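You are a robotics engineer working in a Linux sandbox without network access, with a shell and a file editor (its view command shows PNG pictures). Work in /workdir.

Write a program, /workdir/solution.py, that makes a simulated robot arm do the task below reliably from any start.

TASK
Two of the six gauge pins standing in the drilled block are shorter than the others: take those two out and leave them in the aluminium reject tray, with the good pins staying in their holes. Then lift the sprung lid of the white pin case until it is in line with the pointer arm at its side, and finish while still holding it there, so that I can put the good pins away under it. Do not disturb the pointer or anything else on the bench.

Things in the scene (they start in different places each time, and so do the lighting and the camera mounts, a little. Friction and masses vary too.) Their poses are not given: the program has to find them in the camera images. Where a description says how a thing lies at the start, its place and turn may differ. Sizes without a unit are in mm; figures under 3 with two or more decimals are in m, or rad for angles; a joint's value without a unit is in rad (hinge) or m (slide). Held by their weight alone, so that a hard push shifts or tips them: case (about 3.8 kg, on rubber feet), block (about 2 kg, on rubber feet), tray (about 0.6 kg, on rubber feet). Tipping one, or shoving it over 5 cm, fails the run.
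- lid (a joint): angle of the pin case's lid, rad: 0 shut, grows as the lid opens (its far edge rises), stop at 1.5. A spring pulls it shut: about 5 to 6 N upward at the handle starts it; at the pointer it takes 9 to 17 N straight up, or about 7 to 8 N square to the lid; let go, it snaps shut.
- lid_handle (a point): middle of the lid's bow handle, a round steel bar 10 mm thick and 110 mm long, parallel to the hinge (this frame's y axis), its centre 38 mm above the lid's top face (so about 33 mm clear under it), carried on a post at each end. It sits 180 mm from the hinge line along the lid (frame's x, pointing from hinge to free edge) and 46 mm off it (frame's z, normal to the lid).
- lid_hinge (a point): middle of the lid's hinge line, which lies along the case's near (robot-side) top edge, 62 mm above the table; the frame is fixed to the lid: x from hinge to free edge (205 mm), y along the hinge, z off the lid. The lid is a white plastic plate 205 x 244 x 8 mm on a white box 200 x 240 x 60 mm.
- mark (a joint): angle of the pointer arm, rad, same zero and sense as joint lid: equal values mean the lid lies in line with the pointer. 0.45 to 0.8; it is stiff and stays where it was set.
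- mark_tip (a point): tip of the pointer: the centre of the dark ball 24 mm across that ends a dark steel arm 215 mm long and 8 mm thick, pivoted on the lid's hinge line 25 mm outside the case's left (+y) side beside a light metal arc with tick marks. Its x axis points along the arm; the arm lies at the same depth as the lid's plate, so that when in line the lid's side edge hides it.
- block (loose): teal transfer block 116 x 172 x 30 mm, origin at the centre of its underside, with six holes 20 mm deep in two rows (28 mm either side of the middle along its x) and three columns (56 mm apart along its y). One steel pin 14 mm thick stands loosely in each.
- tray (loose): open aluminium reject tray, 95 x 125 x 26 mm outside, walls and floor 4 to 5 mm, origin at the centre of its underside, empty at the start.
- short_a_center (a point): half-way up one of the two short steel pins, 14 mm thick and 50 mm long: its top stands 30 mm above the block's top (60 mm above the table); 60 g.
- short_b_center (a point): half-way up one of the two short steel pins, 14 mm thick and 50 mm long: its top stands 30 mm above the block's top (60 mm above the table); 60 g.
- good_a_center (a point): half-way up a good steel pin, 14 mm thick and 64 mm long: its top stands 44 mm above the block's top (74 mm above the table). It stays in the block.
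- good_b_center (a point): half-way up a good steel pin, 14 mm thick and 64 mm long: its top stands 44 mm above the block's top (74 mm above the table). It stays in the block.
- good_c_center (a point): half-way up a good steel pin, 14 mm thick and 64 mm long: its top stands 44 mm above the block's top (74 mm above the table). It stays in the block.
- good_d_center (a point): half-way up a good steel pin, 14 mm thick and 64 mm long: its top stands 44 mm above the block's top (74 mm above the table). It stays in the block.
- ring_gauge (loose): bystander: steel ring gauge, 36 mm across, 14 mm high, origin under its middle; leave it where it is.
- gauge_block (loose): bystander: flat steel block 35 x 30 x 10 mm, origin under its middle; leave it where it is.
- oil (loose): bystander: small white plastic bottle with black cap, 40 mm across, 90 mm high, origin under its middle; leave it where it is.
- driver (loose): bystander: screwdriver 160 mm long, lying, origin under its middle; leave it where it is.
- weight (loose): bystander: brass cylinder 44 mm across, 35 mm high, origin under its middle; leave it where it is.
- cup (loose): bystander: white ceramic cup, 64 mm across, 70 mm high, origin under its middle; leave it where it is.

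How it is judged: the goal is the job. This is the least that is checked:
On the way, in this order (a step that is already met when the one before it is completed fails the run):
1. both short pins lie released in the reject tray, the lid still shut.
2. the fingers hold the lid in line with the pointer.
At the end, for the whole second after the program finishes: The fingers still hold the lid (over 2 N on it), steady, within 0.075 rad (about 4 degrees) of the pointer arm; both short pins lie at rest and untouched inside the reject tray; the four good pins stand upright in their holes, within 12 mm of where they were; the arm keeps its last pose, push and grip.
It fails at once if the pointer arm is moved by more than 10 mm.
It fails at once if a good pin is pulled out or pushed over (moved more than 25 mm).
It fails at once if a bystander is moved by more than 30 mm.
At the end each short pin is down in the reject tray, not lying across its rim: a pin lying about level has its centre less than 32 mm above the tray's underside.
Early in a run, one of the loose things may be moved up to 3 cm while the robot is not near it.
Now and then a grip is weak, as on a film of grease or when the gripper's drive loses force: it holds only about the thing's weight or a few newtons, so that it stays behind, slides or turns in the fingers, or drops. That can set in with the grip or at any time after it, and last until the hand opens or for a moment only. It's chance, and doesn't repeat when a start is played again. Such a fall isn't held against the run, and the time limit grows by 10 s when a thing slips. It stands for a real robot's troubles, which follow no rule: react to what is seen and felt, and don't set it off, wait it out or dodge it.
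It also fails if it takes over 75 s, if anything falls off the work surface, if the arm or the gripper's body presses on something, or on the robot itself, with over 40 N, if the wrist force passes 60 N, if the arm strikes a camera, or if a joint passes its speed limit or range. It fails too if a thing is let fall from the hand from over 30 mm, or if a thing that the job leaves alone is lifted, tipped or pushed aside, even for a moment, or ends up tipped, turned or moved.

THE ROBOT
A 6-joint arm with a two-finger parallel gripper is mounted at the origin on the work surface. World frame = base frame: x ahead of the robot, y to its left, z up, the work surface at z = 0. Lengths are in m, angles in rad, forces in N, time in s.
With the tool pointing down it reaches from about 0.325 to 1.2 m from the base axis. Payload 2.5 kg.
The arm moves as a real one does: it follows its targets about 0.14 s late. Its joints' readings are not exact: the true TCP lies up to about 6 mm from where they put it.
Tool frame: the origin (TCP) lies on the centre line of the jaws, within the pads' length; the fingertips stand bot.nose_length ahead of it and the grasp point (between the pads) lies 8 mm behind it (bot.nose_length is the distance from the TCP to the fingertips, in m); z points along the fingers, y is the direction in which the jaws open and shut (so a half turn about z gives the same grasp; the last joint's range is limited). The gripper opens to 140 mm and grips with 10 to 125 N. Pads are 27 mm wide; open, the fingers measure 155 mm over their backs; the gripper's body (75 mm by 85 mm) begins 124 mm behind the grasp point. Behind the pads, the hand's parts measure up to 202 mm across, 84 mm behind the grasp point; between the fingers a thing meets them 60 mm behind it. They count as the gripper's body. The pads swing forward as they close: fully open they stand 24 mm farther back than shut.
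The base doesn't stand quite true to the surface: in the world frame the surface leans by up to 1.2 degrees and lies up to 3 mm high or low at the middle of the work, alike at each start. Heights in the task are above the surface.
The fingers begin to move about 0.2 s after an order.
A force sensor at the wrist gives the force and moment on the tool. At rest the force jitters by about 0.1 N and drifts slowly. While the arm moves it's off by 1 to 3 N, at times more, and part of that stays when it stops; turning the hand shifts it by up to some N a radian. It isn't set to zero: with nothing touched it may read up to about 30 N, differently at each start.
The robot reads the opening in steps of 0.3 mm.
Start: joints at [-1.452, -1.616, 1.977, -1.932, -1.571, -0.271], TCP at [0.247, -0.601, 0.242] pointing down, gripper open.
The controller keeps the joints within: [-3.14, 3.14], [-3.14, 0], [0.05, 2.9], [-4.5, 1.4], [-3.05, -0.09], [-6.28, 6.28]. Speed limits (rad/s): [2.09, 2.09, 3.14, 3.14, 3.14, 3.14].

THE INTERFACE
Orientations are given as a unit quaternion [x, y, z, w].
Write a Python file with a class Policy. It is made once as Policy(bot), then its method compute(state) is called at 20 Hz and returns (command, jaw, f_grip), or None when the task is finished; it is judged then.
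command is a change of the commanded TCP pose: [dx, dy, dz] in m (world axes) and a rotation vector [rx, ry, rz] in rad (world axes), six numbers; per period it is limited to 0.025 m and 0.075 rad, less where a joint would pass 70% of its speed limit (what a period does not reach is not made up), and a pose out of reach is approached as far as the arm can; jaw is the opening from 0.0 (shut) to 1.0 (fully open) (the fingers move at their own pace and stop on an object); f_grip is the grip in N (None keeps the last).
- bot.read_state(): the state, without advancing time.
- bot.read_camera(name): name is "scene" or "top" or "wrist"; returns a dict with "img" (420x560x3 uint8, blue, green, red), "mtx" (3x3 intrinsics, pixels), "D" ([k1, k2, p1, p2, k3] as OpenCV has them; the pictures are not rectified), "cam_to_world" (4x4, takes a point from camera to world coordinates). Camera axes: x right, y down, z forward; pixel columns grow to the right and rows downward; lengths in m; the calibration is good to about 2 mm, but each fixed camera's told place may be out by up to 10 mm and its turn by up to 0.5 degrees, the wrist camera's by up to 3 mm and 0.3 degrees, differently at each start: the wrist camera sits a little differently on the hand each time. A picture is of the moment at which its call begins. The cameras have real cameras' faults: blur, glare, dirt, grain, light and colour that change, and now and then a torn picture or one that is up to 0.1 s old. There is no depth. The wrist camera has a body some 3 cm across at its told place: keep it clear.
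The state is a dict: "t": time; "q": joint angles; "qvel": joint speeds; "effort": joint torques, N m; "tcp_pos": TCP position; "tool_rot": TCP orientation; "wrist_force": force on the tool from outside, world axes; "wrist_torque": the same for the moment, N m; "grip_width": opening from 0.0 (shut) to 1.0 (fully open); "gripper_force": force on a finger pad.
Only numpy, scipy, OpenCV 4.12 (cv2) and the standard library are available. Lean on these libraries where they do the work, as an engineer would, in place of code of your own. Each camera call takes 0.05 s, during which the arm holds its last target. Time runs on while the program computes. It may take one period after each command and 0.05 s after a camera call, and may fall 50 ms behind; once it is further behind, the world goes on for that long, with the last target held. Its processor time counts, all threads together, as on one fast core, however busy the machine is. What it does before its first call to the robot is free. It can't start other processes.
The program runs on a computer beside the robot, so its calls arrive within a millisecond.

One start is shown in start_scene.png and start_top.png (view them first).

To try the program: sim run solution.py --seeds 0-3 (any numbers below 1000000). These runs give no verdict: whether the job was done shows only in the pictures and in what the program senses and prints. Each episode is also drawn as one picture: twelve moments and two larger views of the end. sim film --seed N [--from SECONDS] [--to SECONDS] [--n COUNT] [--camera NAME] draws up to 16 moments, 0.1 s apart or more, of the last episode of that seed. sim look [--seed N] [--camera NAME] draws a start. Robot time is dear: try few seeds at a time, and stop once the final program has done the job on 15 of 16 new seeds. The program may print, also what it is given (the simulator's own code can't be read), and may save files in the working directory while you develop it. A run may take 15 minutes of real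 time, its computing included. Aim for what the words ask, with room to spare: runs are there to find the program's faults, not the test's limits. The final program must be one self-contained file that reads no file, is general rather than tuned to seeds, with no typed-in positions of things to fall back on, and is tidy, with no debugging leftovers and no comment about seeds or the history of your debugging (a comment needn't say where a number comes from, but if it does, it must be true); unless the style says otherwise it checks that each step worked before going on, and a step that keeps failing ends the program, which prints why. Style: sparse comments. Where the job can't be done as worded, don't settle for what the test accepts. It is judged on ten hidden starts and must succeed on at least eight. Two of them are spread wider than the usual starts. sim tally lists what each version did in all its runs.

View /workdir/start_scene.png

View /workdir/start_top.png

```bash
cd /workdir; ls -la; sim --help; sim run --help; sim look --help; sim film --help; nproc; python3 -c "import cv2,scipy,numpy;print(cv2.__version__,scipy.__version__,numpy.__version__)"
```

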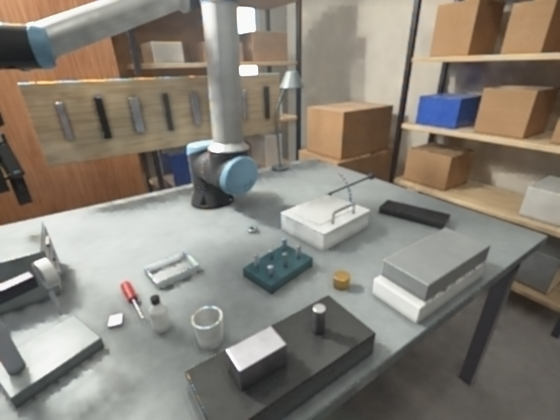

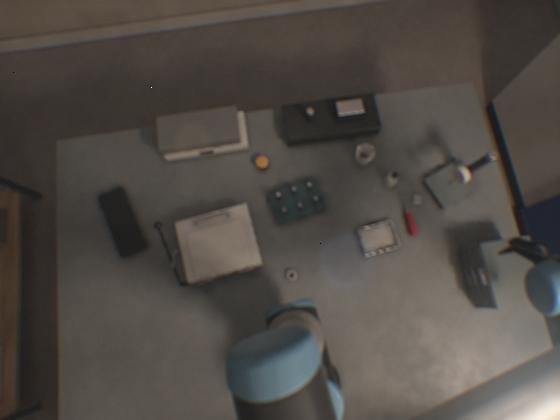

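```text
total 520
drwxr-xr-x  3 agent agent   4096 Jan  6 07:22 .
drwxr-xr-x 23 root  root    4096 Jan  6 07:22 ..
drwxr-xr-x  2 agent agent   4096 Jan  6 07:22 pics
-rw-r--r--  1 agent agent 258428 Jan  1  1970 start_scene.png
-rw-r--r--  1 agent agent 256742 Jan  1  1970 start_top.png
usage: sim [-h] {run,look,film,tally} ...

positional arguments:
  {run,look,film,tally}

options:
  -h, --help            show this help message and exit
usage: sim run [-h] [--seeds SEEDS] [--film] program

positional arguments:
  program

options:
  -h, --help     show this help message and exit
  --seeds SEEDS
  --film
usage: sim look [-h] [--seed SEED] [--camera CAMERA]

options:
  -h, --help       show this help message and exit
  --seed SEED
  --camera CAMERA
usage: sim film [-h] [--seed SEED] [--from START] [--to STOP] [--n N]
                [--camera CAMERA]

options:
  -h, --help       show this help message and exit
  --seed SEED
  --from START
  --to STOP
  --n N
  --camera CAMERA
4
4.12.0 1.16.1 2.3.5
```

```bash
cd /workdir; mkdir -p d; cat > probe.py <<'E'
import numpy as np, cv2, pickle, time, os
class Policy:
    def __init__(s,bot):
        s.bot=bot
        st=bot.read_state(); print(st, bot.nose_length, [a for a in dir(bot) if not a.startswith('_')])
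        d={}
        for n in ('scene','top','wrist'):
            c=bot.read_camera(n); d[n]=c
            print(n,c['mtx'],c['D'],c['cam_to_world'].round(4),sep='\n')
        d['st']=st
        pickle.dump(d,open('/workdir/d/p%d.pkl'%time.time_ns(),'wb'))
    def compute(s,st): return None
E
sim run probe.py --seeds 0-7 > probe.log; head -70 probe.log; ls d pics; sim tally
```

```text
seed 0: ran (1.45 s)
  peaks (forces smoothed over 0.04 s; joint_speed as a share of its limit): {'wrist_N': 0.03, 'joint_speed': 0.0}
  printed:
    {'t': 0.0, 'q': array([-1.45201066, -1.61630577,  1.97742038, -1.93189584, -1.57080021,
           -0.27102778]), 'qvel': array([ 6.93823159e-04, -7.95928406e-05, -1.22155430e-03, -9.07306640e-05,
           -7.80783397e-04,  9.05851173e-05]), 'effort': array([-9.26579318e-01, -3.86957796e+01, -4.50459723e+01, -4.33999441e+00,
           -2.75530438e-02,  9.38566071e-03]), 'tcp_pos': array([ 0.24699074, -0.60124642,  0.2422034 ]), 'tool_rot': array([ 8.30667161e-01, -5.56769312e-01, -6.38981554e-06, -4.46425558e-06]), 'wrist_force': array([ 2.67662884,  5.00422016, -8.37312117]), 'wrist_torque': array([ 0.16439074, -0.01189687,  0.04637043]), 'gripper_force': 0.0, 'grip_width': 0.9995142857142856} 0.011 ['PlanningError', 'nose_length', 'read_camera', 'read_state']
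    scene
    [[305.98166667   0.         280.67833333]
     [  0.         305.795      213.79333333]
     [  0.           0.           1.        ]]
    [0. 0. 0. 0. 0.]
    [[ 0.5379  0.3982 -0.743   1.2107]
     [ 0.8426 -0.2287  0.4875 -0.4488]
     [ 0.0242 -0.8883 -0.4586  0.5677]
     [ 0.      0.      0.      1.    ]]
    top
    [[377.475        0.         287.94083333]
     [  0.         377.06666667 210.025     ]
     [  0.           0.           1.        ]]
    [-5.457e-02  6.415e-02  2.800e-04 -1.000e-05 -2.073e-02]
    [[-0.0273 -0.9739  0.2255  0.2724]
     [-0.9994  0.0314  0.0149 -0.0248]
     [-0.0216 -0.2249 -0.9741  1.2535]
     [ 0.      0.      0.      1.    ]]
    wrist
    [[236.915   0.    275.825]
     [  0.    253.225 206.875]
     [  0.      0.      1.   ]]
    [0. 0. 0. 0. 0.]
    [[-9.249e-01 -3.713e-01 -8.180e-02  2.902e-01]
     [-3.802e-01  9.028e-01  2.010e-01 -6.608e-01]
     [-8.000e-04  2.170e-01 -9.762e-01  4.547e-01]
     [ 0.000e+00  0.000e+00  0.000e+00  1.000e+00]]
seed 1: ran (1.45 s)
  peaks (forces smoothed over 0.04 s; joint_speed as a share of its limit): {'wrist_N': 0.03, 'joint_speed': 0.0}
  printed:
    {'t': 0.0, 'q': array([-1.45199769, -1.61629389,  1.9774023 , -1.93190874, -1.57079655,
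           -0.27099349]), 'qvel': array([ 7.11053344e-05,  3.59379796e-04, -1.08873933e-03,  2.46571824e-04,
            9.52045932e-04,  8.76312008e-04]), 'effort': array([-9.21509492e-01, -3.87264369e+01, -4.50344012e+01, -4.33652245e+00,
           -1.71833581e-03,  2.18053493e-02]), 'tcp_pos': array([ 0.24700161, -0.60125816,  0.24220933]), 'tool_rot': array([ 8.30661224e-01, -5.56778170e-01,  1.22038942e-06,  1.59106900e-06]), 'wrist_force': array([ 0.70646079, -4.87067291, -2.16182073]), 'wrist_torque': array([0.02029216, 0.00547621, 0.00794578]), 'gripper_force': 0.0, 'grip_width': 0.9995142857142856} 0.011 ['PlanningError', 'nose_length', 'read_camera', 'read_state']
    scene
    [[305.98166667   0.         280.67833333]
     [  0.         305.795      213.79333333]
     [  0.           0.           1.        ]]
    [0. 0. 0. 0. 0.]
    [[ 0.5574  0.3676 -0.7444  1.2155]
     [ 0.8297 -0.2146  0.5153 -0.4683]
     [ 0.0297 -0.9049 -0.4246  0.5251]
     [ 0.      0.      0.      1.    ]]
    top
    [[377.475        0.         287.94083333]
     [  0.         377.06666667 210.025     ]
     [  0.           0.           1.        ]]
    [-5.457e-02  6.415e-02  2.800e-04 -1.000e-05 -2.073e-02]
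    [[-0.0387 -0.9716  0.2334  0.2498]
     [-0.9988  0.0449  0.0216 -0.013 ]
     [-0.0315 -0.2323 -0.9721  1.2715]
     [ 0.      0.      0.      1.    ]]
    wrist
    [[236.915   0.    275.825]
     [  0.    253.225 206.875]
     [  0.      0.      1.   ]]
    [0. 0. 0. 0. 0.]
    [[-9.249e-01 -3.713e-01 -8.180e-02  2.902e-01]
     [-3.802e-01  9.028e-01  2.010e-01 -6.608e-01]
     [-8.000e-04  2.170e-01 -9.762e-01  4.547e-01]
     [ 0.000e+00  0.000e+00  0.000e+00  1.000e+00]]
seed 2: ran (1.45 s)
  peaks (forces smoothed over 0.04 s; joint_speed as a share of its limit): {'wrist_N': 0.03, 'joint_speed': 0.0}
d:
p1799220165197024849.pkl
p1799220165417824228.pkl
p1799220165663165008.pkl
p1799220165823628312.pkl
p1799220172247626255.pkl
p1799220172469261316.pkl
p1799220172902501179.pkl
p1799220173434067688.pkl

pics:
version 1, probe.py: 8 runs, on seeds 0-7; peak wrist force 0 N, highest fall 0 mm, largest shift of a thing to be left alone 0 mm
The program as it stands hasn't run.
```

```bash
cd /workdir; cat > m.py <<'E'
import pickle,glob,cv2,numpy as np
D=[pickle.load(open(f,'rb')) for f in sorted(glob.glob('d/p*.pkl'))]
for n in ('top','scene','wrist'):
    im=[d[n]['img'] for d in D]+[D[0][n]['img']*0]
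    cv2.imwrite(f'd/{n}.png',np.vstack([np.hstack(im[i*3:i*3+3]) for i in range(3)]))
E
python3 m.py; tail -12 probe.log
```

View /workdir/d/top.png

View /workdir/d/scene.png

View /workdir/d/wrist.png

```text
     [-0.0103 -0.2439 -0.9698  1.2563]
     [ 0.      0.      0.      1.    ]]
    wrist
    [[236.915   0.    275.825]
     [  0.    253.225 206.875]
     [  0.      0.      1.   ]]
    [0. 0. 0. 0. 0.]
    [[-9.249e-01 -3.713e-01 -8.180e-02  2.902e-01]
     [-3.802e-01  9.028e-01  2.010e-01 -6.608e-01]
     [-8.000e-04  2.170e-01 -9.762e-01  4.547e-01]
     [ 0.000e+00  0.000e+00  0.000e+00  1.000e+00]]
8 run
```

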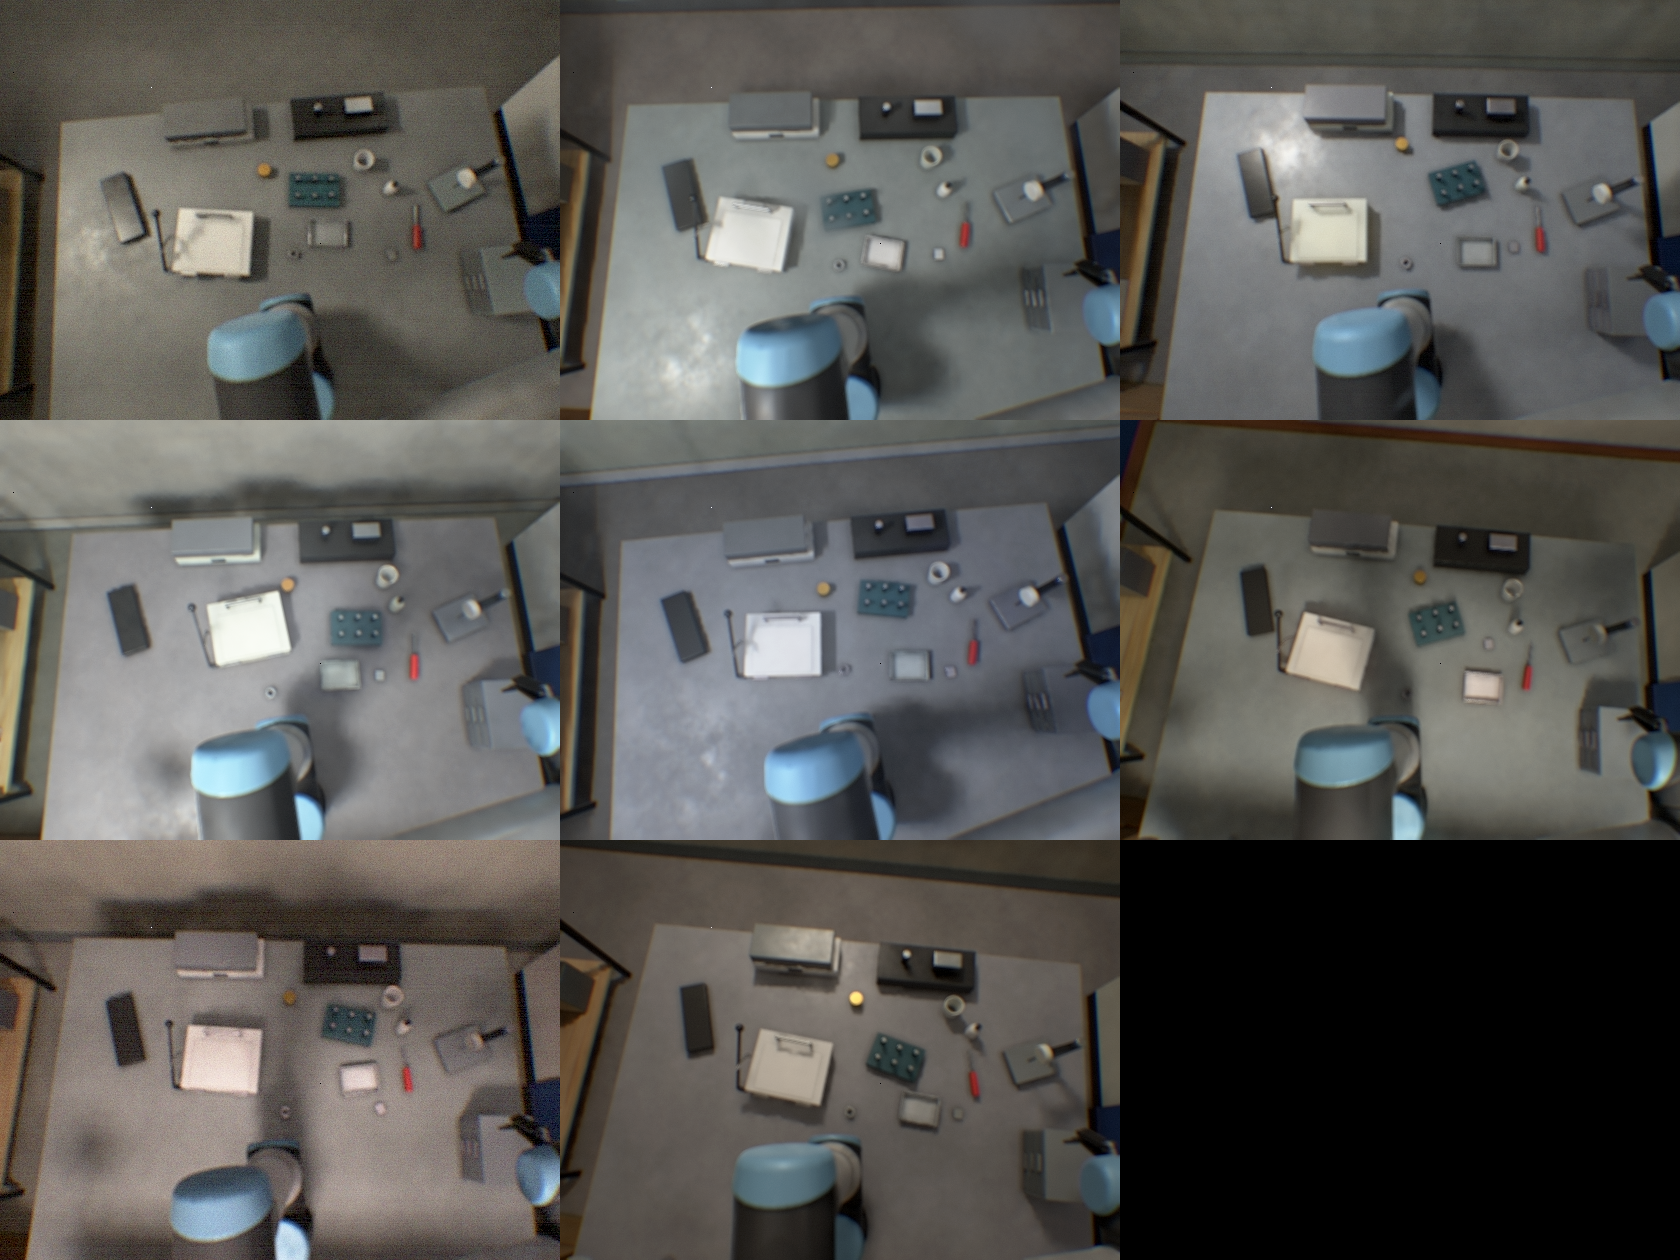

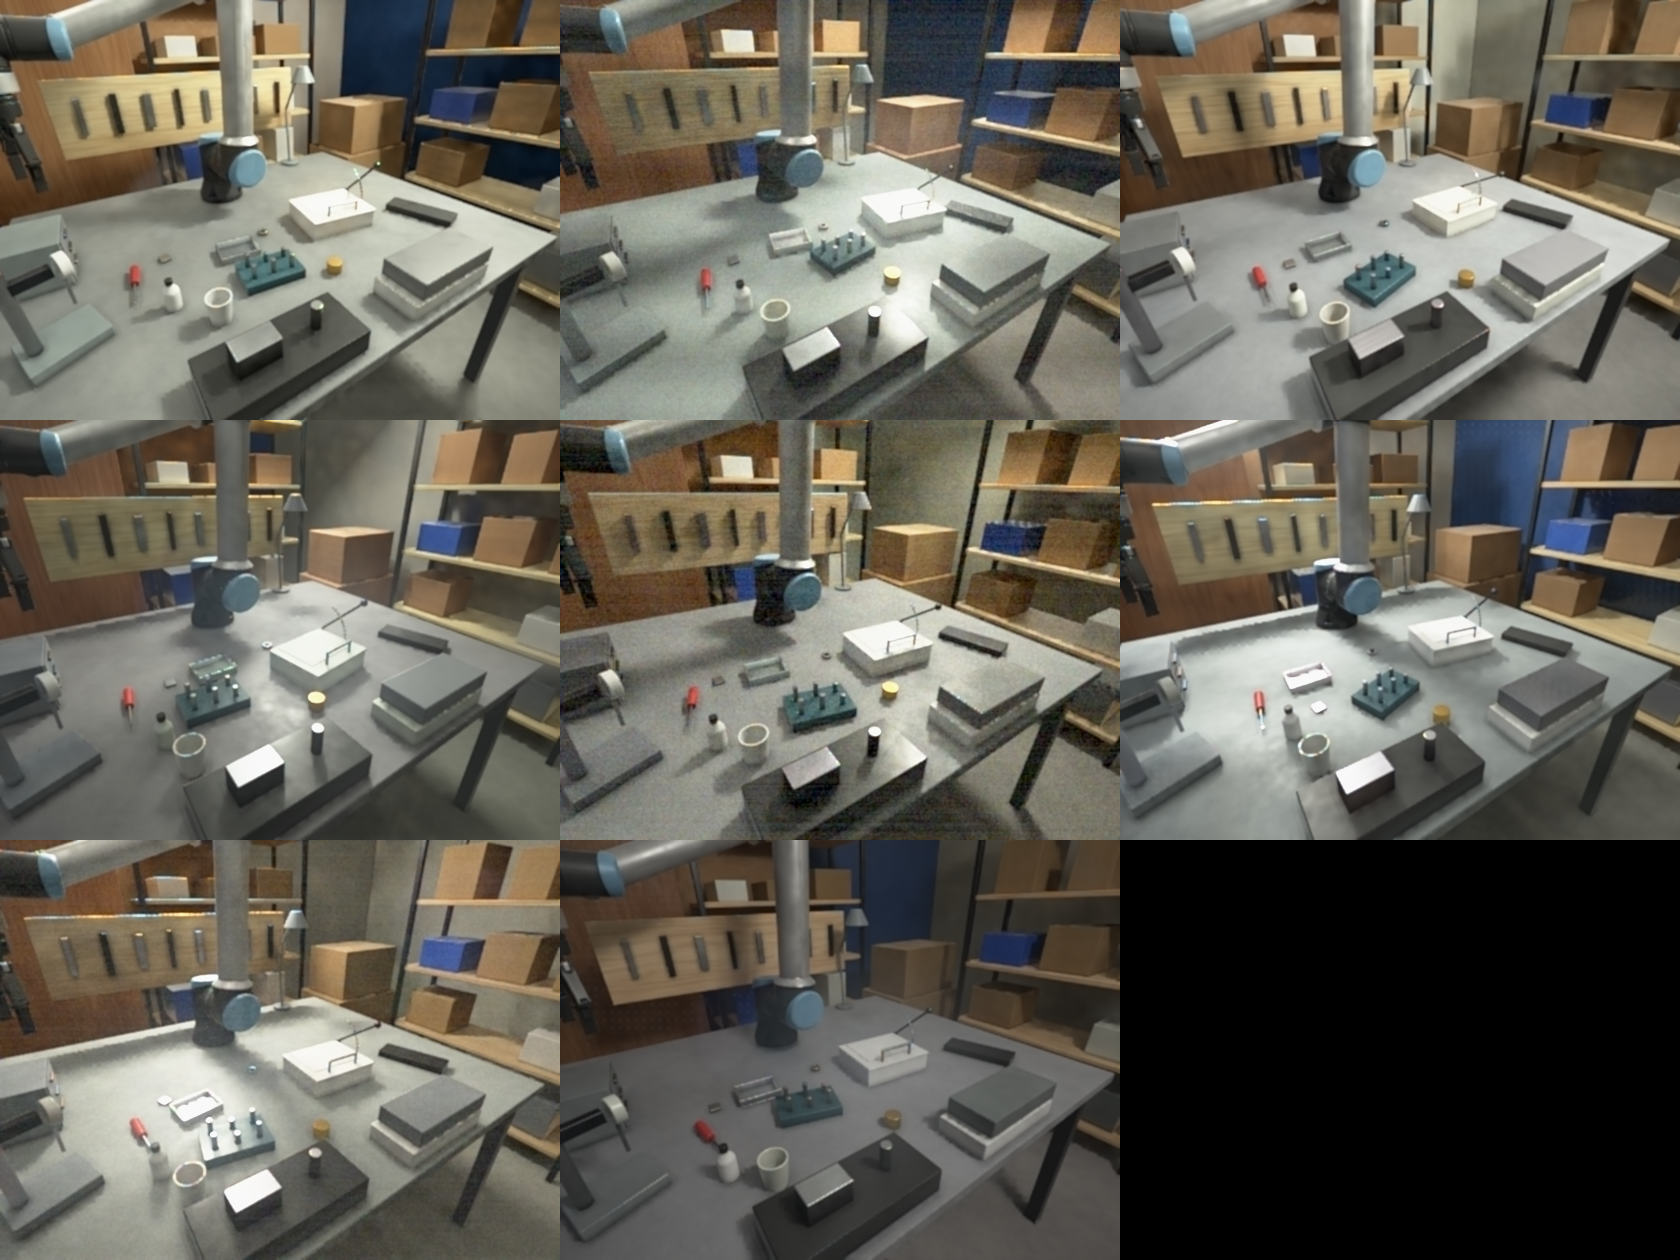

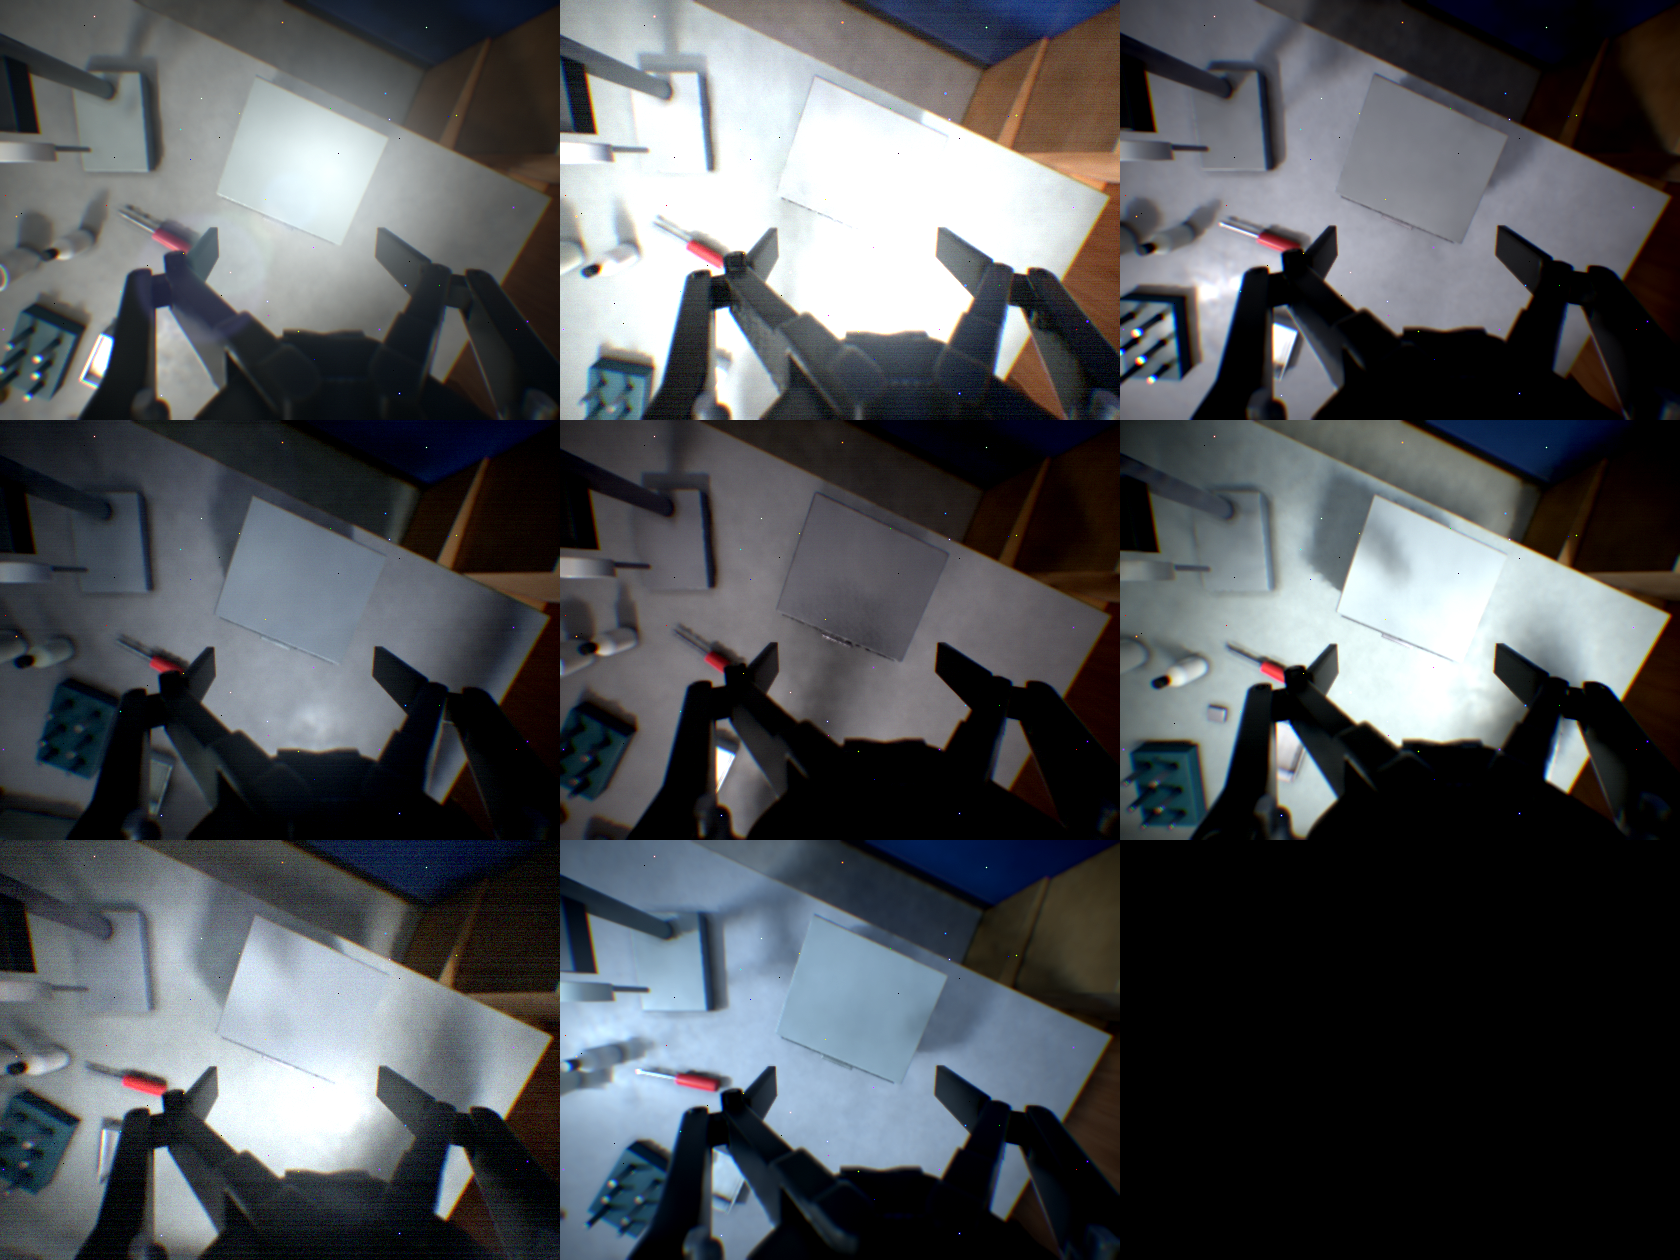

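```bash
cd /workdir; cat > m.py <<'E'
import pickle,glob,cv2,numpy as np
from scipy.spatial.transform import Rotation as R
D=[pickle.load(open(f,'rb')) for f in sorted(glob.glob('d/p*.pkl'))]
def proj(c,P):
    T=np.linalg.inv(c['cam_to_world']); return cv2.projectPoints(P.reshape(-1,3),cv2.Rodrigues(T[:3,:3])[0],T[:3,3],c['mtx'],c['D'])[0].reshape(P.shape[:-1]+(2,))
X,Y=np.meshgrid(np.arange(1.0,.2,-.002),np.arange(.7,-.6,-.002),indexing='ij')
im=[]
for d in D:
    uv=proj(d['top'],np.dstack([X,Y,X*0+.03])).astype('f')
    o=cv2.remap(d['top']['img'],uv,None,cv2.INTER_CUBIC)
    for i in range(0,400,50):
        for j in range(0,650,50): cv2.circle(o,(j,i),1,(0,255,255) if j!=350 and i!=250 else (0,0,255),-1)
    im.append(o)
im.append(o*0)
cv2.imwrite(f'd/o.png',np.vstack([np.hstack(im[i*3:i*3+3]) for i in range(3)]))
st=D[0]['st'];T=np.eye(4);T[:3,:3]=R.from_quat(st['tool_rot']).as_matrix();T[:3,3]=st['tcp_pos']
print(np.linalg.inv(T)@D[0]['wrist']['cam_to_world'])
E
python3 m.py
```

View /workdir/d/o.png

```text
[[ 2.64273319e-04 -9.76185232e-01 -2.16938524e-01  7.14691473e-02]
 [ 9.99999651e-01  4.30030023e-04 -7.16865441e-04 -1.73556568e-02]
 [ 7.93083536e-04 -2.16938259e-01  9.76185004e-01 -2.12483585e-01]
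 [ 0.00000000e+00  0.00000000e+00  0.00000000e+00  1.00000000e+00]]
```

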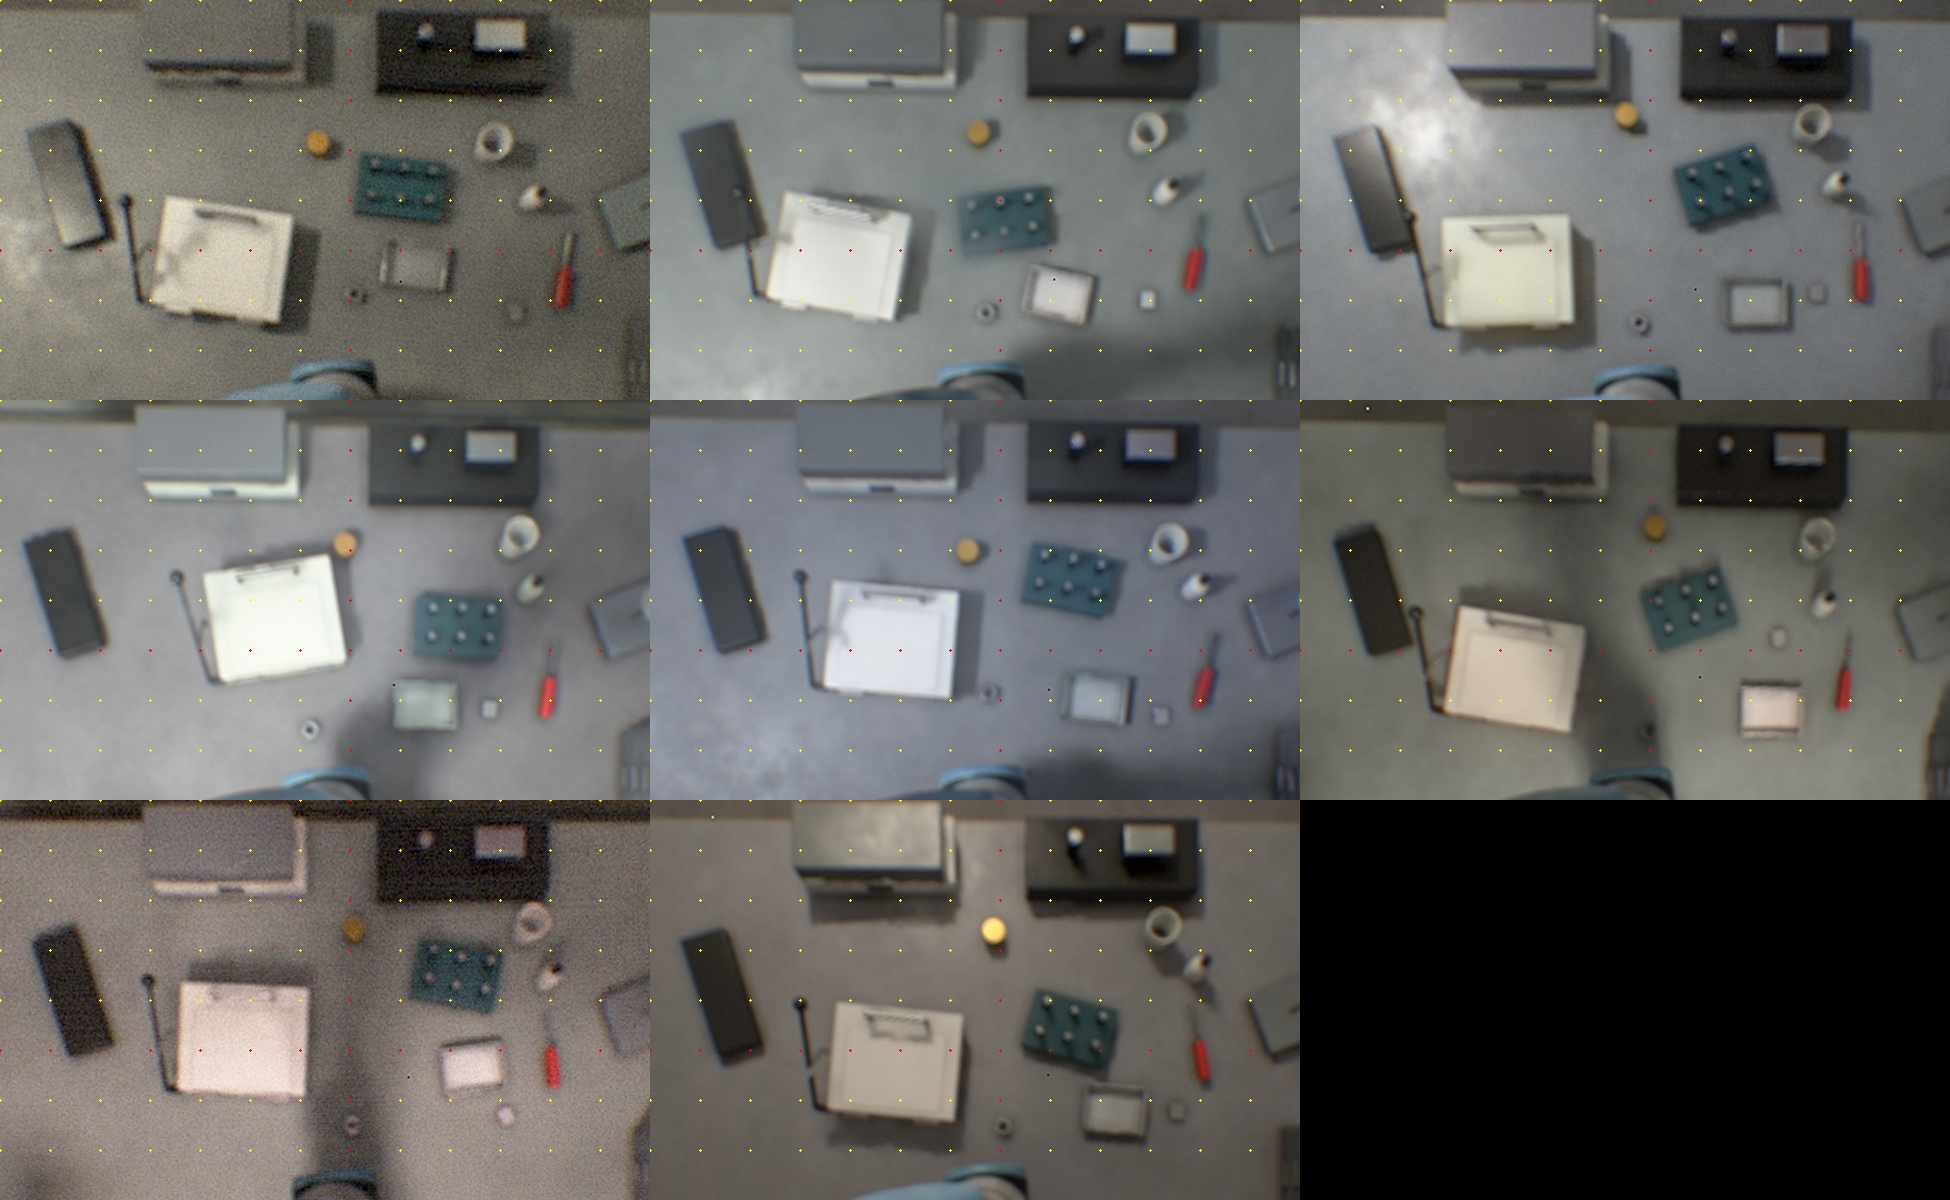

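```bash
cd /workdir; cat > a_base.py <<'E'
import cv2
import numpy as np
from scipy.ndimage import map_coordinates
from scipy.optimize import least_squares
from scipy.spatial.transform import Rotation as Rot

cv2.setNumThreads(1)

DT = 0.05
STROKE = 0.140
UP = np.array([0.0, 0.0, 1.0])
BENCH = ((0.25, 0.85), (-0.50, 0.60))

BLOCK_SIZE, BLOCK_TOP = (0.116, 0.172), 0.030
HOLES = np.array([(x, y, 0.0) for x in (-0.028, 0.028) for y in (-0.056, 0.0, 0.056)])
PIN_R, SHORT_LEN, SHORT_TOP, GOOD_TOP = 0.007, 0.050, 0.060, 0.074
TRAY_SIZE, TRAY_TOP, TRAY_WALL = (0.095, 0.125), 0.026, 0.0045
LID_SIZE, LID_TOP = (0.205, 0.244), 0.070
HINGE = np.array([-0.1025, 0.0, 0.062])
HANDLE = np.array([0.180, 0.0, 0.046])


class Failure(Exception):
    pass


def unit(v):
    return v / np.linalg.norm(v, axis=-1, keepdims=True)


def yawed(yaw):
    return Rot.from_rotvec(UP * yaw)


def tool_down(yaw):
    """Tool pointing down, its x axis (the camera's side) heading along yaw."""
    return yawed(yaw) * Rot.from_rotvec([np.pi, 0, 0])


def place(pose, pts):
    """Points of an object at pose (x, y, z, yaw), in the world."""
    return yawed(pose[3]).apply(pts) + pose[:3]


class View:
    """One calibrated picture."""

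    def __init__(self, shot):
        self.img = cv2.medianBlur(shot["img"], 3).astype(np.float32)
        self.K, self.D = np.asarray(shot["mtx"]), np.asarray(shot["D"])
        T = np.asarray(shot["cam_to_world"])
        self.R, self.eye = T[:3, :3], T[:3, 3]

    def project(self, pts):
        c = (pts - self.eye) @ self.R
        xy = c[..., :2] / np.maximum(c[..., 2:], 1e-3)
        if self.D.any():
            k1, k2, p1, p2, k3 = self.D
            x, y = xy[..., 0], xy[..., 1]
            r2 = x * x + y * y
            s = 1 + r2 * (k1 + r2 * (k2 + r2 * k3))
            xy = np.stack([x * s + 2 * p1 * x * y + p2 * (r2 + 2 * x * x),
                           y * s + 2 * p2 * x * y + p1 * (r2 + 2 * y * y)], -1)
        return xy * self.K[[0, 1], [0, 1]] + self.K[:2, 2]

    def plan(self, grid):
        """The picture resampled at a grid of world points."""
        uv = self.project(grid).astype(np.float32)
        return cv2.remap(self.img, uv, None, cv2.INTER_LINEAR, borderMode=cv2.BORDER_REPLICATE)


def plan_grid(xs, ys, z):
    X, Y = np.meshgrid(xs, ys, indexing="ij")
    return np.dstack([X, Y, np.full_like(X, z)])


def brightness(img):
    return np.log(img.mean(2) + 12)


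def tealness(img):
    t = np.log((img[..., 0] + img[..., 1]) / 2 + 6) - np.log(img[..., 2] + 6)
    return t - np.median(t)


def find_rectangle(view, size, z, feature, signed, taken=()):
    """Pose of the rectangle whose four sides are best outlined in an overhead picture."""
    res = 0.003
    grid = plan_grid(np.arange(*BENCH[0], res), np.arange(*BENCH[1], res), z)
    f = cv2.GaussianBlur(feature(view.plan(grid)), (0, 0), 1.0)
    gx, gy = np.gradient(f)
    free = np.ones(f.shape, bool)
    for pose, extent in taken:
        local = yawed(-pose[3]).apply(grid.reshape(-1, 3) - pose[:3])[:, :2]
        free &= (np.abs(local) > (np.array(extent) + min(size)) / 2 - 0.01).any(1).reshape(f.shape)
    half = np.array(size) / 2 / res
    n = int(np.hypot(*half)) + 2
    best = (-np.inf, None)
    for yaw in np.arange(-0.9, 0.901, 0.045):
        axes = np.array([[np.cos(yaw), np.sin(yaw)], [-np.sin(yaw), np.cos(yaw)]])
        score = 0
        for k in (0, 1):
            across = gx * axes[k, 0] + gy * axes[k, 1]
            along = np.abs(gx * axes[1 - k, 0] + gy * axes[1 - k, 1])
            for s in (-1, 1):
                e = np.maximum((-s * across if signed else np.abs(across)) - along, 0)
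                kernel = np.zeros((2 * n + 1, 2 * n + 1), np.float32)
                ends = n + s * half[k] * axes[k] + np.outer([-0.9, 0.9], half[1 - k] * axes[1 - k])
                cv2.line(kernel, *map(tuple, np.rint(ends[:, ::-1]).astype(int).tolist()), 1.0)
                side = cv2.filter2D((e / (e + 0.03)).astype(np.float32), -1, kernel / kernel.sum(),
                                    borderType=cv2.BORDER_CONSTANT)
                score = score + np.log(np.maximum(side, 0) + 0.05) / 4
        score = np.where(free, score, -np.inf)
        i = np.unravel_index(score.argmax(), score.shape)
        if score[i] > best[0]:
            best = (score[i], np.array([*grid[i][:2], 0.0, yaw]))
    return best[1], float(np.exp(best[0]))


def survey(view):
    """Rough poses of block, case and tray from the overhead camera."""
    block, a = find_rectangle(view, BLOCK_SIZE, BLOCK_TOP, tealness, True)
    case, b = find_rectangle(view, LID_SIZE, LID_TOP, brightness, True, [(block, BLOCK_SIZE)])
    tray, c = find_rectangle(view, np.subtract(TRAY_SIZE, TRAY_WALL), TRAY_TOP / 2, brightness, False,
                             [(block, BLOCK_SIZE), (case, np.add(LID_SIZE, 0.04))])
    return block, case, tray, (a, b, c)
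E
cat > t.py <<'E'
from a_base import *
import pickle,glob,time
D=[pickle.load(open(f,'rb')) for f in sorted(glob.glob('d/p*.pkl'))]
for d in D:
    t=time.time(); r=survey(View(d['top'])); print([np.round(x,3) for x in r],time.time()-t)
E
python3 t.py
```

```text
[array([ 0.625, -0.101,  0.   , -0.135]), array([ 0.475,  0.25 ,  0.   , -0.135]), array([ 0.46 , -0.134,  0.   , -0.09 ]), array([0.684, 0.757, 0.497])] 3.834599256515503
[array([ 0.559, -0.005,  0.   ,  0.135]), array([ 0.481,  0.313,  0.   , -0.18 ]), array([ 0.409, -0.131,  0.   , -0.225]), array([0.538, 0.73 , 0.692])] 3.761540651321411
[array([ 0.634, -0.146,  0.   ,  0.315]), array([0.454, 0.277, 0.   , 0.045]), array([ 0.382, -0.227,  0.   ,  0.   ]), array([0.681, 0.747, 0.659])] 3.985949993133545
[array([ 0.547, -0.215,  0.   , -0.045]), array([0.553, 0.145, 0.   , 0.18 ]), array([ 0.394, -0.152,  0.   , -0.045]), array([0.584, 0.77 , 0.653])] 3.9250717163085938
[array([ 0.643, -0.137,  0.   , -0.18 ]), array([ 0.514,  0.211,  0.   , -0.09 ]), array([ 0.403, -0.209,  0.   , -0.09 ]), array([0.597, 0.79 , 0.603])] 4.063526630401611
[array([ 0.583, -0.08 ,  0.   ,  0.36 ]), array([ 0.457,  0.262,  0.   , -0.18 ]), array([ 0.397, -0.248,  0.   ,  0.   ]), array([0.656, 0.851, 0.66 ])] 3.7184414863586426
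[array([ 0.652, -0.212,  0.   , -0.18 ]), array([ 0.517,  0.208,  0.   , -0.045]), array([ 0.481, -0.248,  0.   ,  0.135]), array([0.588, 0.813, 0.629])] 3.6124069690704346
[array([ 0.544, -0.14 ,  0.   , -0.27 ]), array([ 0.469,  0.202,  0.   , -0.09 ]), array([ 0.364, -0.233,  0.   , -0.09 ]), array([0.66 , 0.83 , 0.636])] 3.3506593704223633
```

```bash
cd /workdir; python3 - <<'E'
s=open('a_base.py').read()
a=s.index('def find_rectangle'); b=s.index('def survey')
s=s[:a]+'''def find_rectangle(view, size, z, feature, signed, taken=()):
    """Pose of the rectangle whose four sides are best outlined in an overhead picture."""
    res = 0.004
    span = np.arange(-0.66, 0.66, res)
    grid = plan_grid(span + np.mean(BENCH[0]), span + np.mean(BENCH[1]), z)
    free = np.ones(grid.shape[:2], bool)
    for k, (lo, hi) in enumerate(BENCH):
        free &= (grid[..., k] > lo) & (grid[..., k] < hi)
    for pose, extent in taken:
        local = (grid - pose[:3]) @ yawed(pose[3]).as_matrix()
        free &= (np.abs(local[..., :2]) > (np.array(extent) + min(size)) / 2 - 0.01).any(2)
    f = cv2.GaussianBlur(feature(view.plan(grid)), (0, 0), 0.7)
    half = np.rint(np.array(size) / 2 / res).astype(int)
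    best = (-np.inf, None)
    for yaw in np.arange(-0.9, 0.901, 0.05):
        M = cv2.getRotationMatrix2D((len(span) / 2, len(span) / 2), -np.degrees(yaw), 1)
        g = np.gradient(cv2.warpAffine(f, M, f.shape, borderMode=cv2.BORDER_REPLICATE))
        score = cv2.warpAffine(free.astype(np.float32), M, f.shape, flags=cv2.INTER_NEAREST)
        for k in (0, 1):
            length = 2 * half[1 - k] - 3
            for s in (-1, 1):
                e = np.maximum((-s * g[k] if signed else np.abs(g[k])) - np.abs(g[1 - k]), 0)
                side = cv2.blur(e / (e + 0.04), (length, 1) if k == 0 else (1, length))
                score *= np.roll(side + 0.05, -s * half[k], k)
        _, top, _, at = cv2.minMaxLoc(score)
        if top > best[0]:
            j, i = np.rint(cv2.invertAffineTransform(M) @ [*at, 1]).astype(int)
            best = (top, np.array([*grid[i, j, :2], 0.0, yaw]))
    return best[1], best[0] ** 0.25


'''+s[b:]
open('a_base.py','w').write(s)
E
python3 t.py
cat > c_motion.py <<'E'


class Arm:
    """Motion primitives; each is a generator that yields one command per period."""

    def __init__(self, bot):
        self.bot = bot
        self.state = bot.read_state()
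        self.pos = np.array(self.state["tcp_pos"])
        self.rot = Rot.from_quat(self.state["tool_rot"])
        self.jaw, self.grip = 1.0, 20.0
        T = np.asarray(bot.read_camera("wrist")["cam_to_world"])
        self.cam_pos = self.rot.inv().apply(T[:3, 3] - self.pos)
        self.cam_rot = self.rot.inv() * Rot.from_matrix(T[:3, :3])

    @property
    def tcp(self):
        return np.array(self.state["tcp_pos"])

    @property
    def force(self):
        return np.array(self.state["wrist_force"])

    @property
    def width(self):
        return self.state["grip_width"] * STROKE

    def step(self, pos=None, rot=None):
        pos = self.pos if pos is None else np.array(pos)
        rot = self.rot if rot is None else rot
        command = np.r_[pos - self.pos, (rot * self.rot.inv()).as_rotvec()]
        self.pos, self.rot = pos, rot
        yield command, self.jaw, self.grip

    def wait(self, seconds):
        for _ in range(round(seconds / DT)):
            yield from self.step()

    def move(self, pos, rot=None, speed=0.42, stop=None):
        """Straight line with smooth ends; returns True if stop() cut it short."""
        p0, r0 = self.pos, self.rot
        turn = np.zeros(3) if rot is None else (rot * r0.inv()).as_rotvec()
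        cruise = max(np.linalg.norm(pos - p0) / speed, np.linalg.norm(turn) / 1.2)
        ramp = np.hanning(9)
        rate = np.convolve(np.ones(int(cruise / DT) + 1), ramp[1:-1])
        for s in np.cumsum(rate) / rate.sum():
            yield from self.step(p0 + s * (pos - p0), Rot.from_rotvec(s * turn) * r0)
            if stop and stop():
                return True
        return False

    def settle(self):
        """Wait for rest, and make up whatever the controller cut from the commands."""
        for _ in range(3):
            yield from self.wait(0.15)
            for _ in range(20):
                if np.abs(self.state["qvel"]).max() < 0.012:
                    break
                yield from self.step()
            pos, rot = self.pos, self.rot
            now = Rot.from_quat(self.state["tool_rot"])
            if np.linalg.norm(pos - self.tcp) < 0.0015 and (rot * now.inv()).magnitude() < 0.006:
                return
            self.pos, self.rot = self.tcp, now
            yield from self.move(pos, rot)
        raise Failure("the arm does not reach its pose")

    def go(self, pos, rot=None, speed=0.42):
        yield from self.move(pos, rot, speed)
        yield from self.settle()

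    def aim(self, target, distance, rot):
        """TCP position from which the camera sees target in the part of its picture that is clear of the hand."""
        ray = (rot * self.cam_rot).apply(unit(np.array([0.0, -0.25, 1.0])))
        return target - distance * ray - rot.apply(self.cam_pos)
E
cat > g_collect.py <<'E'

import pickle,time
class Policy:
    def __init__(s,bot):
        s.bot=bot; s.arm=Arm(bot); s.g=s.run(); s.log=[]
    def compute(s,st):
        s.arm.state=st
        return next(s.g,None)
    def snap(s,tag,cam='wrist'):
        c=s.bot.read_camera(cam); s.log.append((tag,c,s.arm.state)); return View(c)
    def look(s,tag,target,dist,rot):
        a=s.arm
        p=a.aim(target,dist,rot)
        yield from a.go(p,rot)
        print(tag,round(a.state['t'],2),p.round(3),(a.tcp-p).round(4),np.round(a.state['q'],2),a.force.round(1))
        yield from a.wait(.1)
        s.snap(tag); s.snap(tag+'_')
    def run(s):
        a=s.arm
        s.snap('scene','scene')
        block,case,tray,q=survey(s.snap('top','top'))
        s.log.append(('coarse',block,case,tray))
        yield from a.move(np.array([.33,-.40,.30]),tool_down(-.6))
        yield from s.look('tray',tray[:3]+UP*.02,.33,tool_down(tray[3]))
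        c=block[:3]+UP*.05
        yield from s.look('b0',c,.30,tool_down(block[3]))
        yield from s.look('b1',c,.33,tool_down(block[3])*Rot.from_rotvec([0,.6,0]))
        yield from s.look('b2',c,.33,tool_down(block[3])*Rot.from_rotvec([.55,0,0]))
        yield from s.look('b3',c,.33,tool_down(block[3])*Rot.from_rotvec([-.55,0,0]))
        a.jaw=.25
        yield from s.look('b4',c,.30,tool_down(block[3]))
        a.jaw=1
        yield from a.move(a.pos+UP*.16)
        yield from s.look('c0',place(case,[0,.03,.07]),.45,tool_down(case[3]))
        yield from s.look('c1',place(case,[0.02,.08,.12]),.42,tool_down(case[3]+np.pi/2)*Rot.from_rotvec([0,.55,0]))
        yield from s.look('c2',place(case,[0.02,.05,.10]),.40,tool_down(case[3]+np.pi/2))
        pickle.dump(s.log,open('/workdir/d/c%d.pkl'%time.time_ns(),'wb'))
E
cat a_base.py c_motion.py g_collect.py > collect.py; sim run collect.py --seeds 0-0
```

```text
[array([ 0.626, -0.102,  0.   , -0.1  ]), array([ 0.474,  0.25 ,  0.   , -0.15 ]), array([ 0.458, -0.134,  0.   , -0.1  ]), array([0.629, 0.741, 0.491])] 0.5923655033111572
[array([ 0.558, -0.002,  0.   ,  0.1  ]), array([ 0.482,  0.314,  0.   , -0.2  ]), array([ 0.41 , -0.134,  0.   , -0.2  ]), array([0.493, 0.69 , 0.67 ])] 0.5727035999298096
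[array([ 0.634, -0.146,  0.   ,  0.3  ]), array([0.454, 0.278, 0.   , 0.05 ]), array([ 0.382, -0.23 ,  0.   ,  0.   ]), array([0.659, 0.731, 0.661])] 0.6095237731933594
[array([ 0.55 , -0.218,  0.   , -0.05 ]), array([0.554, 0.146, 0.   , 0.15 ]), array([ 0.394, -0.154,  0.   ,  0.   ]), array([0.567, 0.752, 0.658])] 0.6109473705291748
[array([ 0.642, -0.138,  0.   , -0.2  ]), array([ 0.514,  0.21 ,  0.   , -0.1  ]), array([ 0.402, -0.21 ,  0.   , -0.1  ]), array([0.558, 0.757, 0.615])] 0.6259186267852783
[array([ 0.582, -0.078,  0.   ,  0.35 ]), array([ 0.458,  0.262,  0.   , -0.15 ]), array([ 0.39 , -0.246,  0.   ,  0.   ]), array([0.642, 0.826, 0.643])] 0.6186769008636475
[array([ 0.654, -0.21 ,  0.   , -0.2  ]), array([ 0.514,  0.21 ,  0.   , -0.05 ]), array([ 0.474, -0.25 ,  0.   ,  0.15 ]), array([0.565, 0.805, 0.623])] 0.5996143817901611
[array([ 0.546, -0.138,  0.   , -0.25 ]), array([ 0.47 ,  0.202,  0.   , -0.1  ]), array([ 0.362, -0.234,  0.   , -0.05 ]), array([0.622, 0.813, 0.631])] 0.5737154483795166
seed 0: ran (17.52 s, 0.27 s of it while the program computed)
  peaks (forces smoothed over 0.04 s; joint_speed as a share of its limit): {'wrist_N': 2.53, 'joint_speed': 0.63}
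  printed:
    tray 2.62 [ 0.328 -0.135  0.137] [ 0.     -0.0002  0.0001] [-0.9  -2.17  2.53 -1.93 -1.57 -0.7 ] [-0.6  4.  -8.6]
    b0 3.87 [ 0.481 -0.027  0.137] [-0.0002 -0.0002  0.    ] [-0.43 -1.85  2.37 -2.09 -1.57 -0.53] [-1.3  3.1 -8.6]
    b1 5.27 [ 0.428 -0.033  0.102] [-0.     -0.0001  0.0001] [-1.04 -2.5   2.84 -2.18 -1.03 -1.07] [-0.5  2.9 -9.9]
    b2 6.82 [ 0.486 -0.086  0.141] [ 0. -0. -0.] [-0.8  -1.65  2.21 -1.68 -1.24 -0.97] [-1.4  3.3 -7.6]
    b3 8.62 [0.474 0.036 0.159] [-0. -0. -0.] [ 0.09 -1.76  2.37 -2.18 -2.12 -0.01] [-1.4  2.4 -9.4]
    b4 9.92 [ 0.481 -0.027  0.137] [ 0. -0.  0.] [-0.43 -1.85  2.37 -2.09 -1.57 -0.53] [-1.4  3.2 -8.4]
    c0 12.42 [0.403 0.343 0.307] [ 0.     -0.0001  0.    ] [ 0.37 -1.87  2.06 -1.76 -1.57  0.57] [-1.1  4.4 -8.5]
    c1 14.67 [0.499 0.21  0.254] [-0.  0.  0.] [-0.32 -1.95  2.29 -1.84 -1.03 -1.71] [-0.6 -0.8 -9.9]
    c2 16.02 [0.513 0.275 0.287] [-0. -0. -0.] [ 0.19 -1.76  2.02 -1.83 -1.57 -1.18] [-0.9 -1.  -8.4]
seed 0 drawn, picture: /workdir/pics/film_9_0.png
1 run
```

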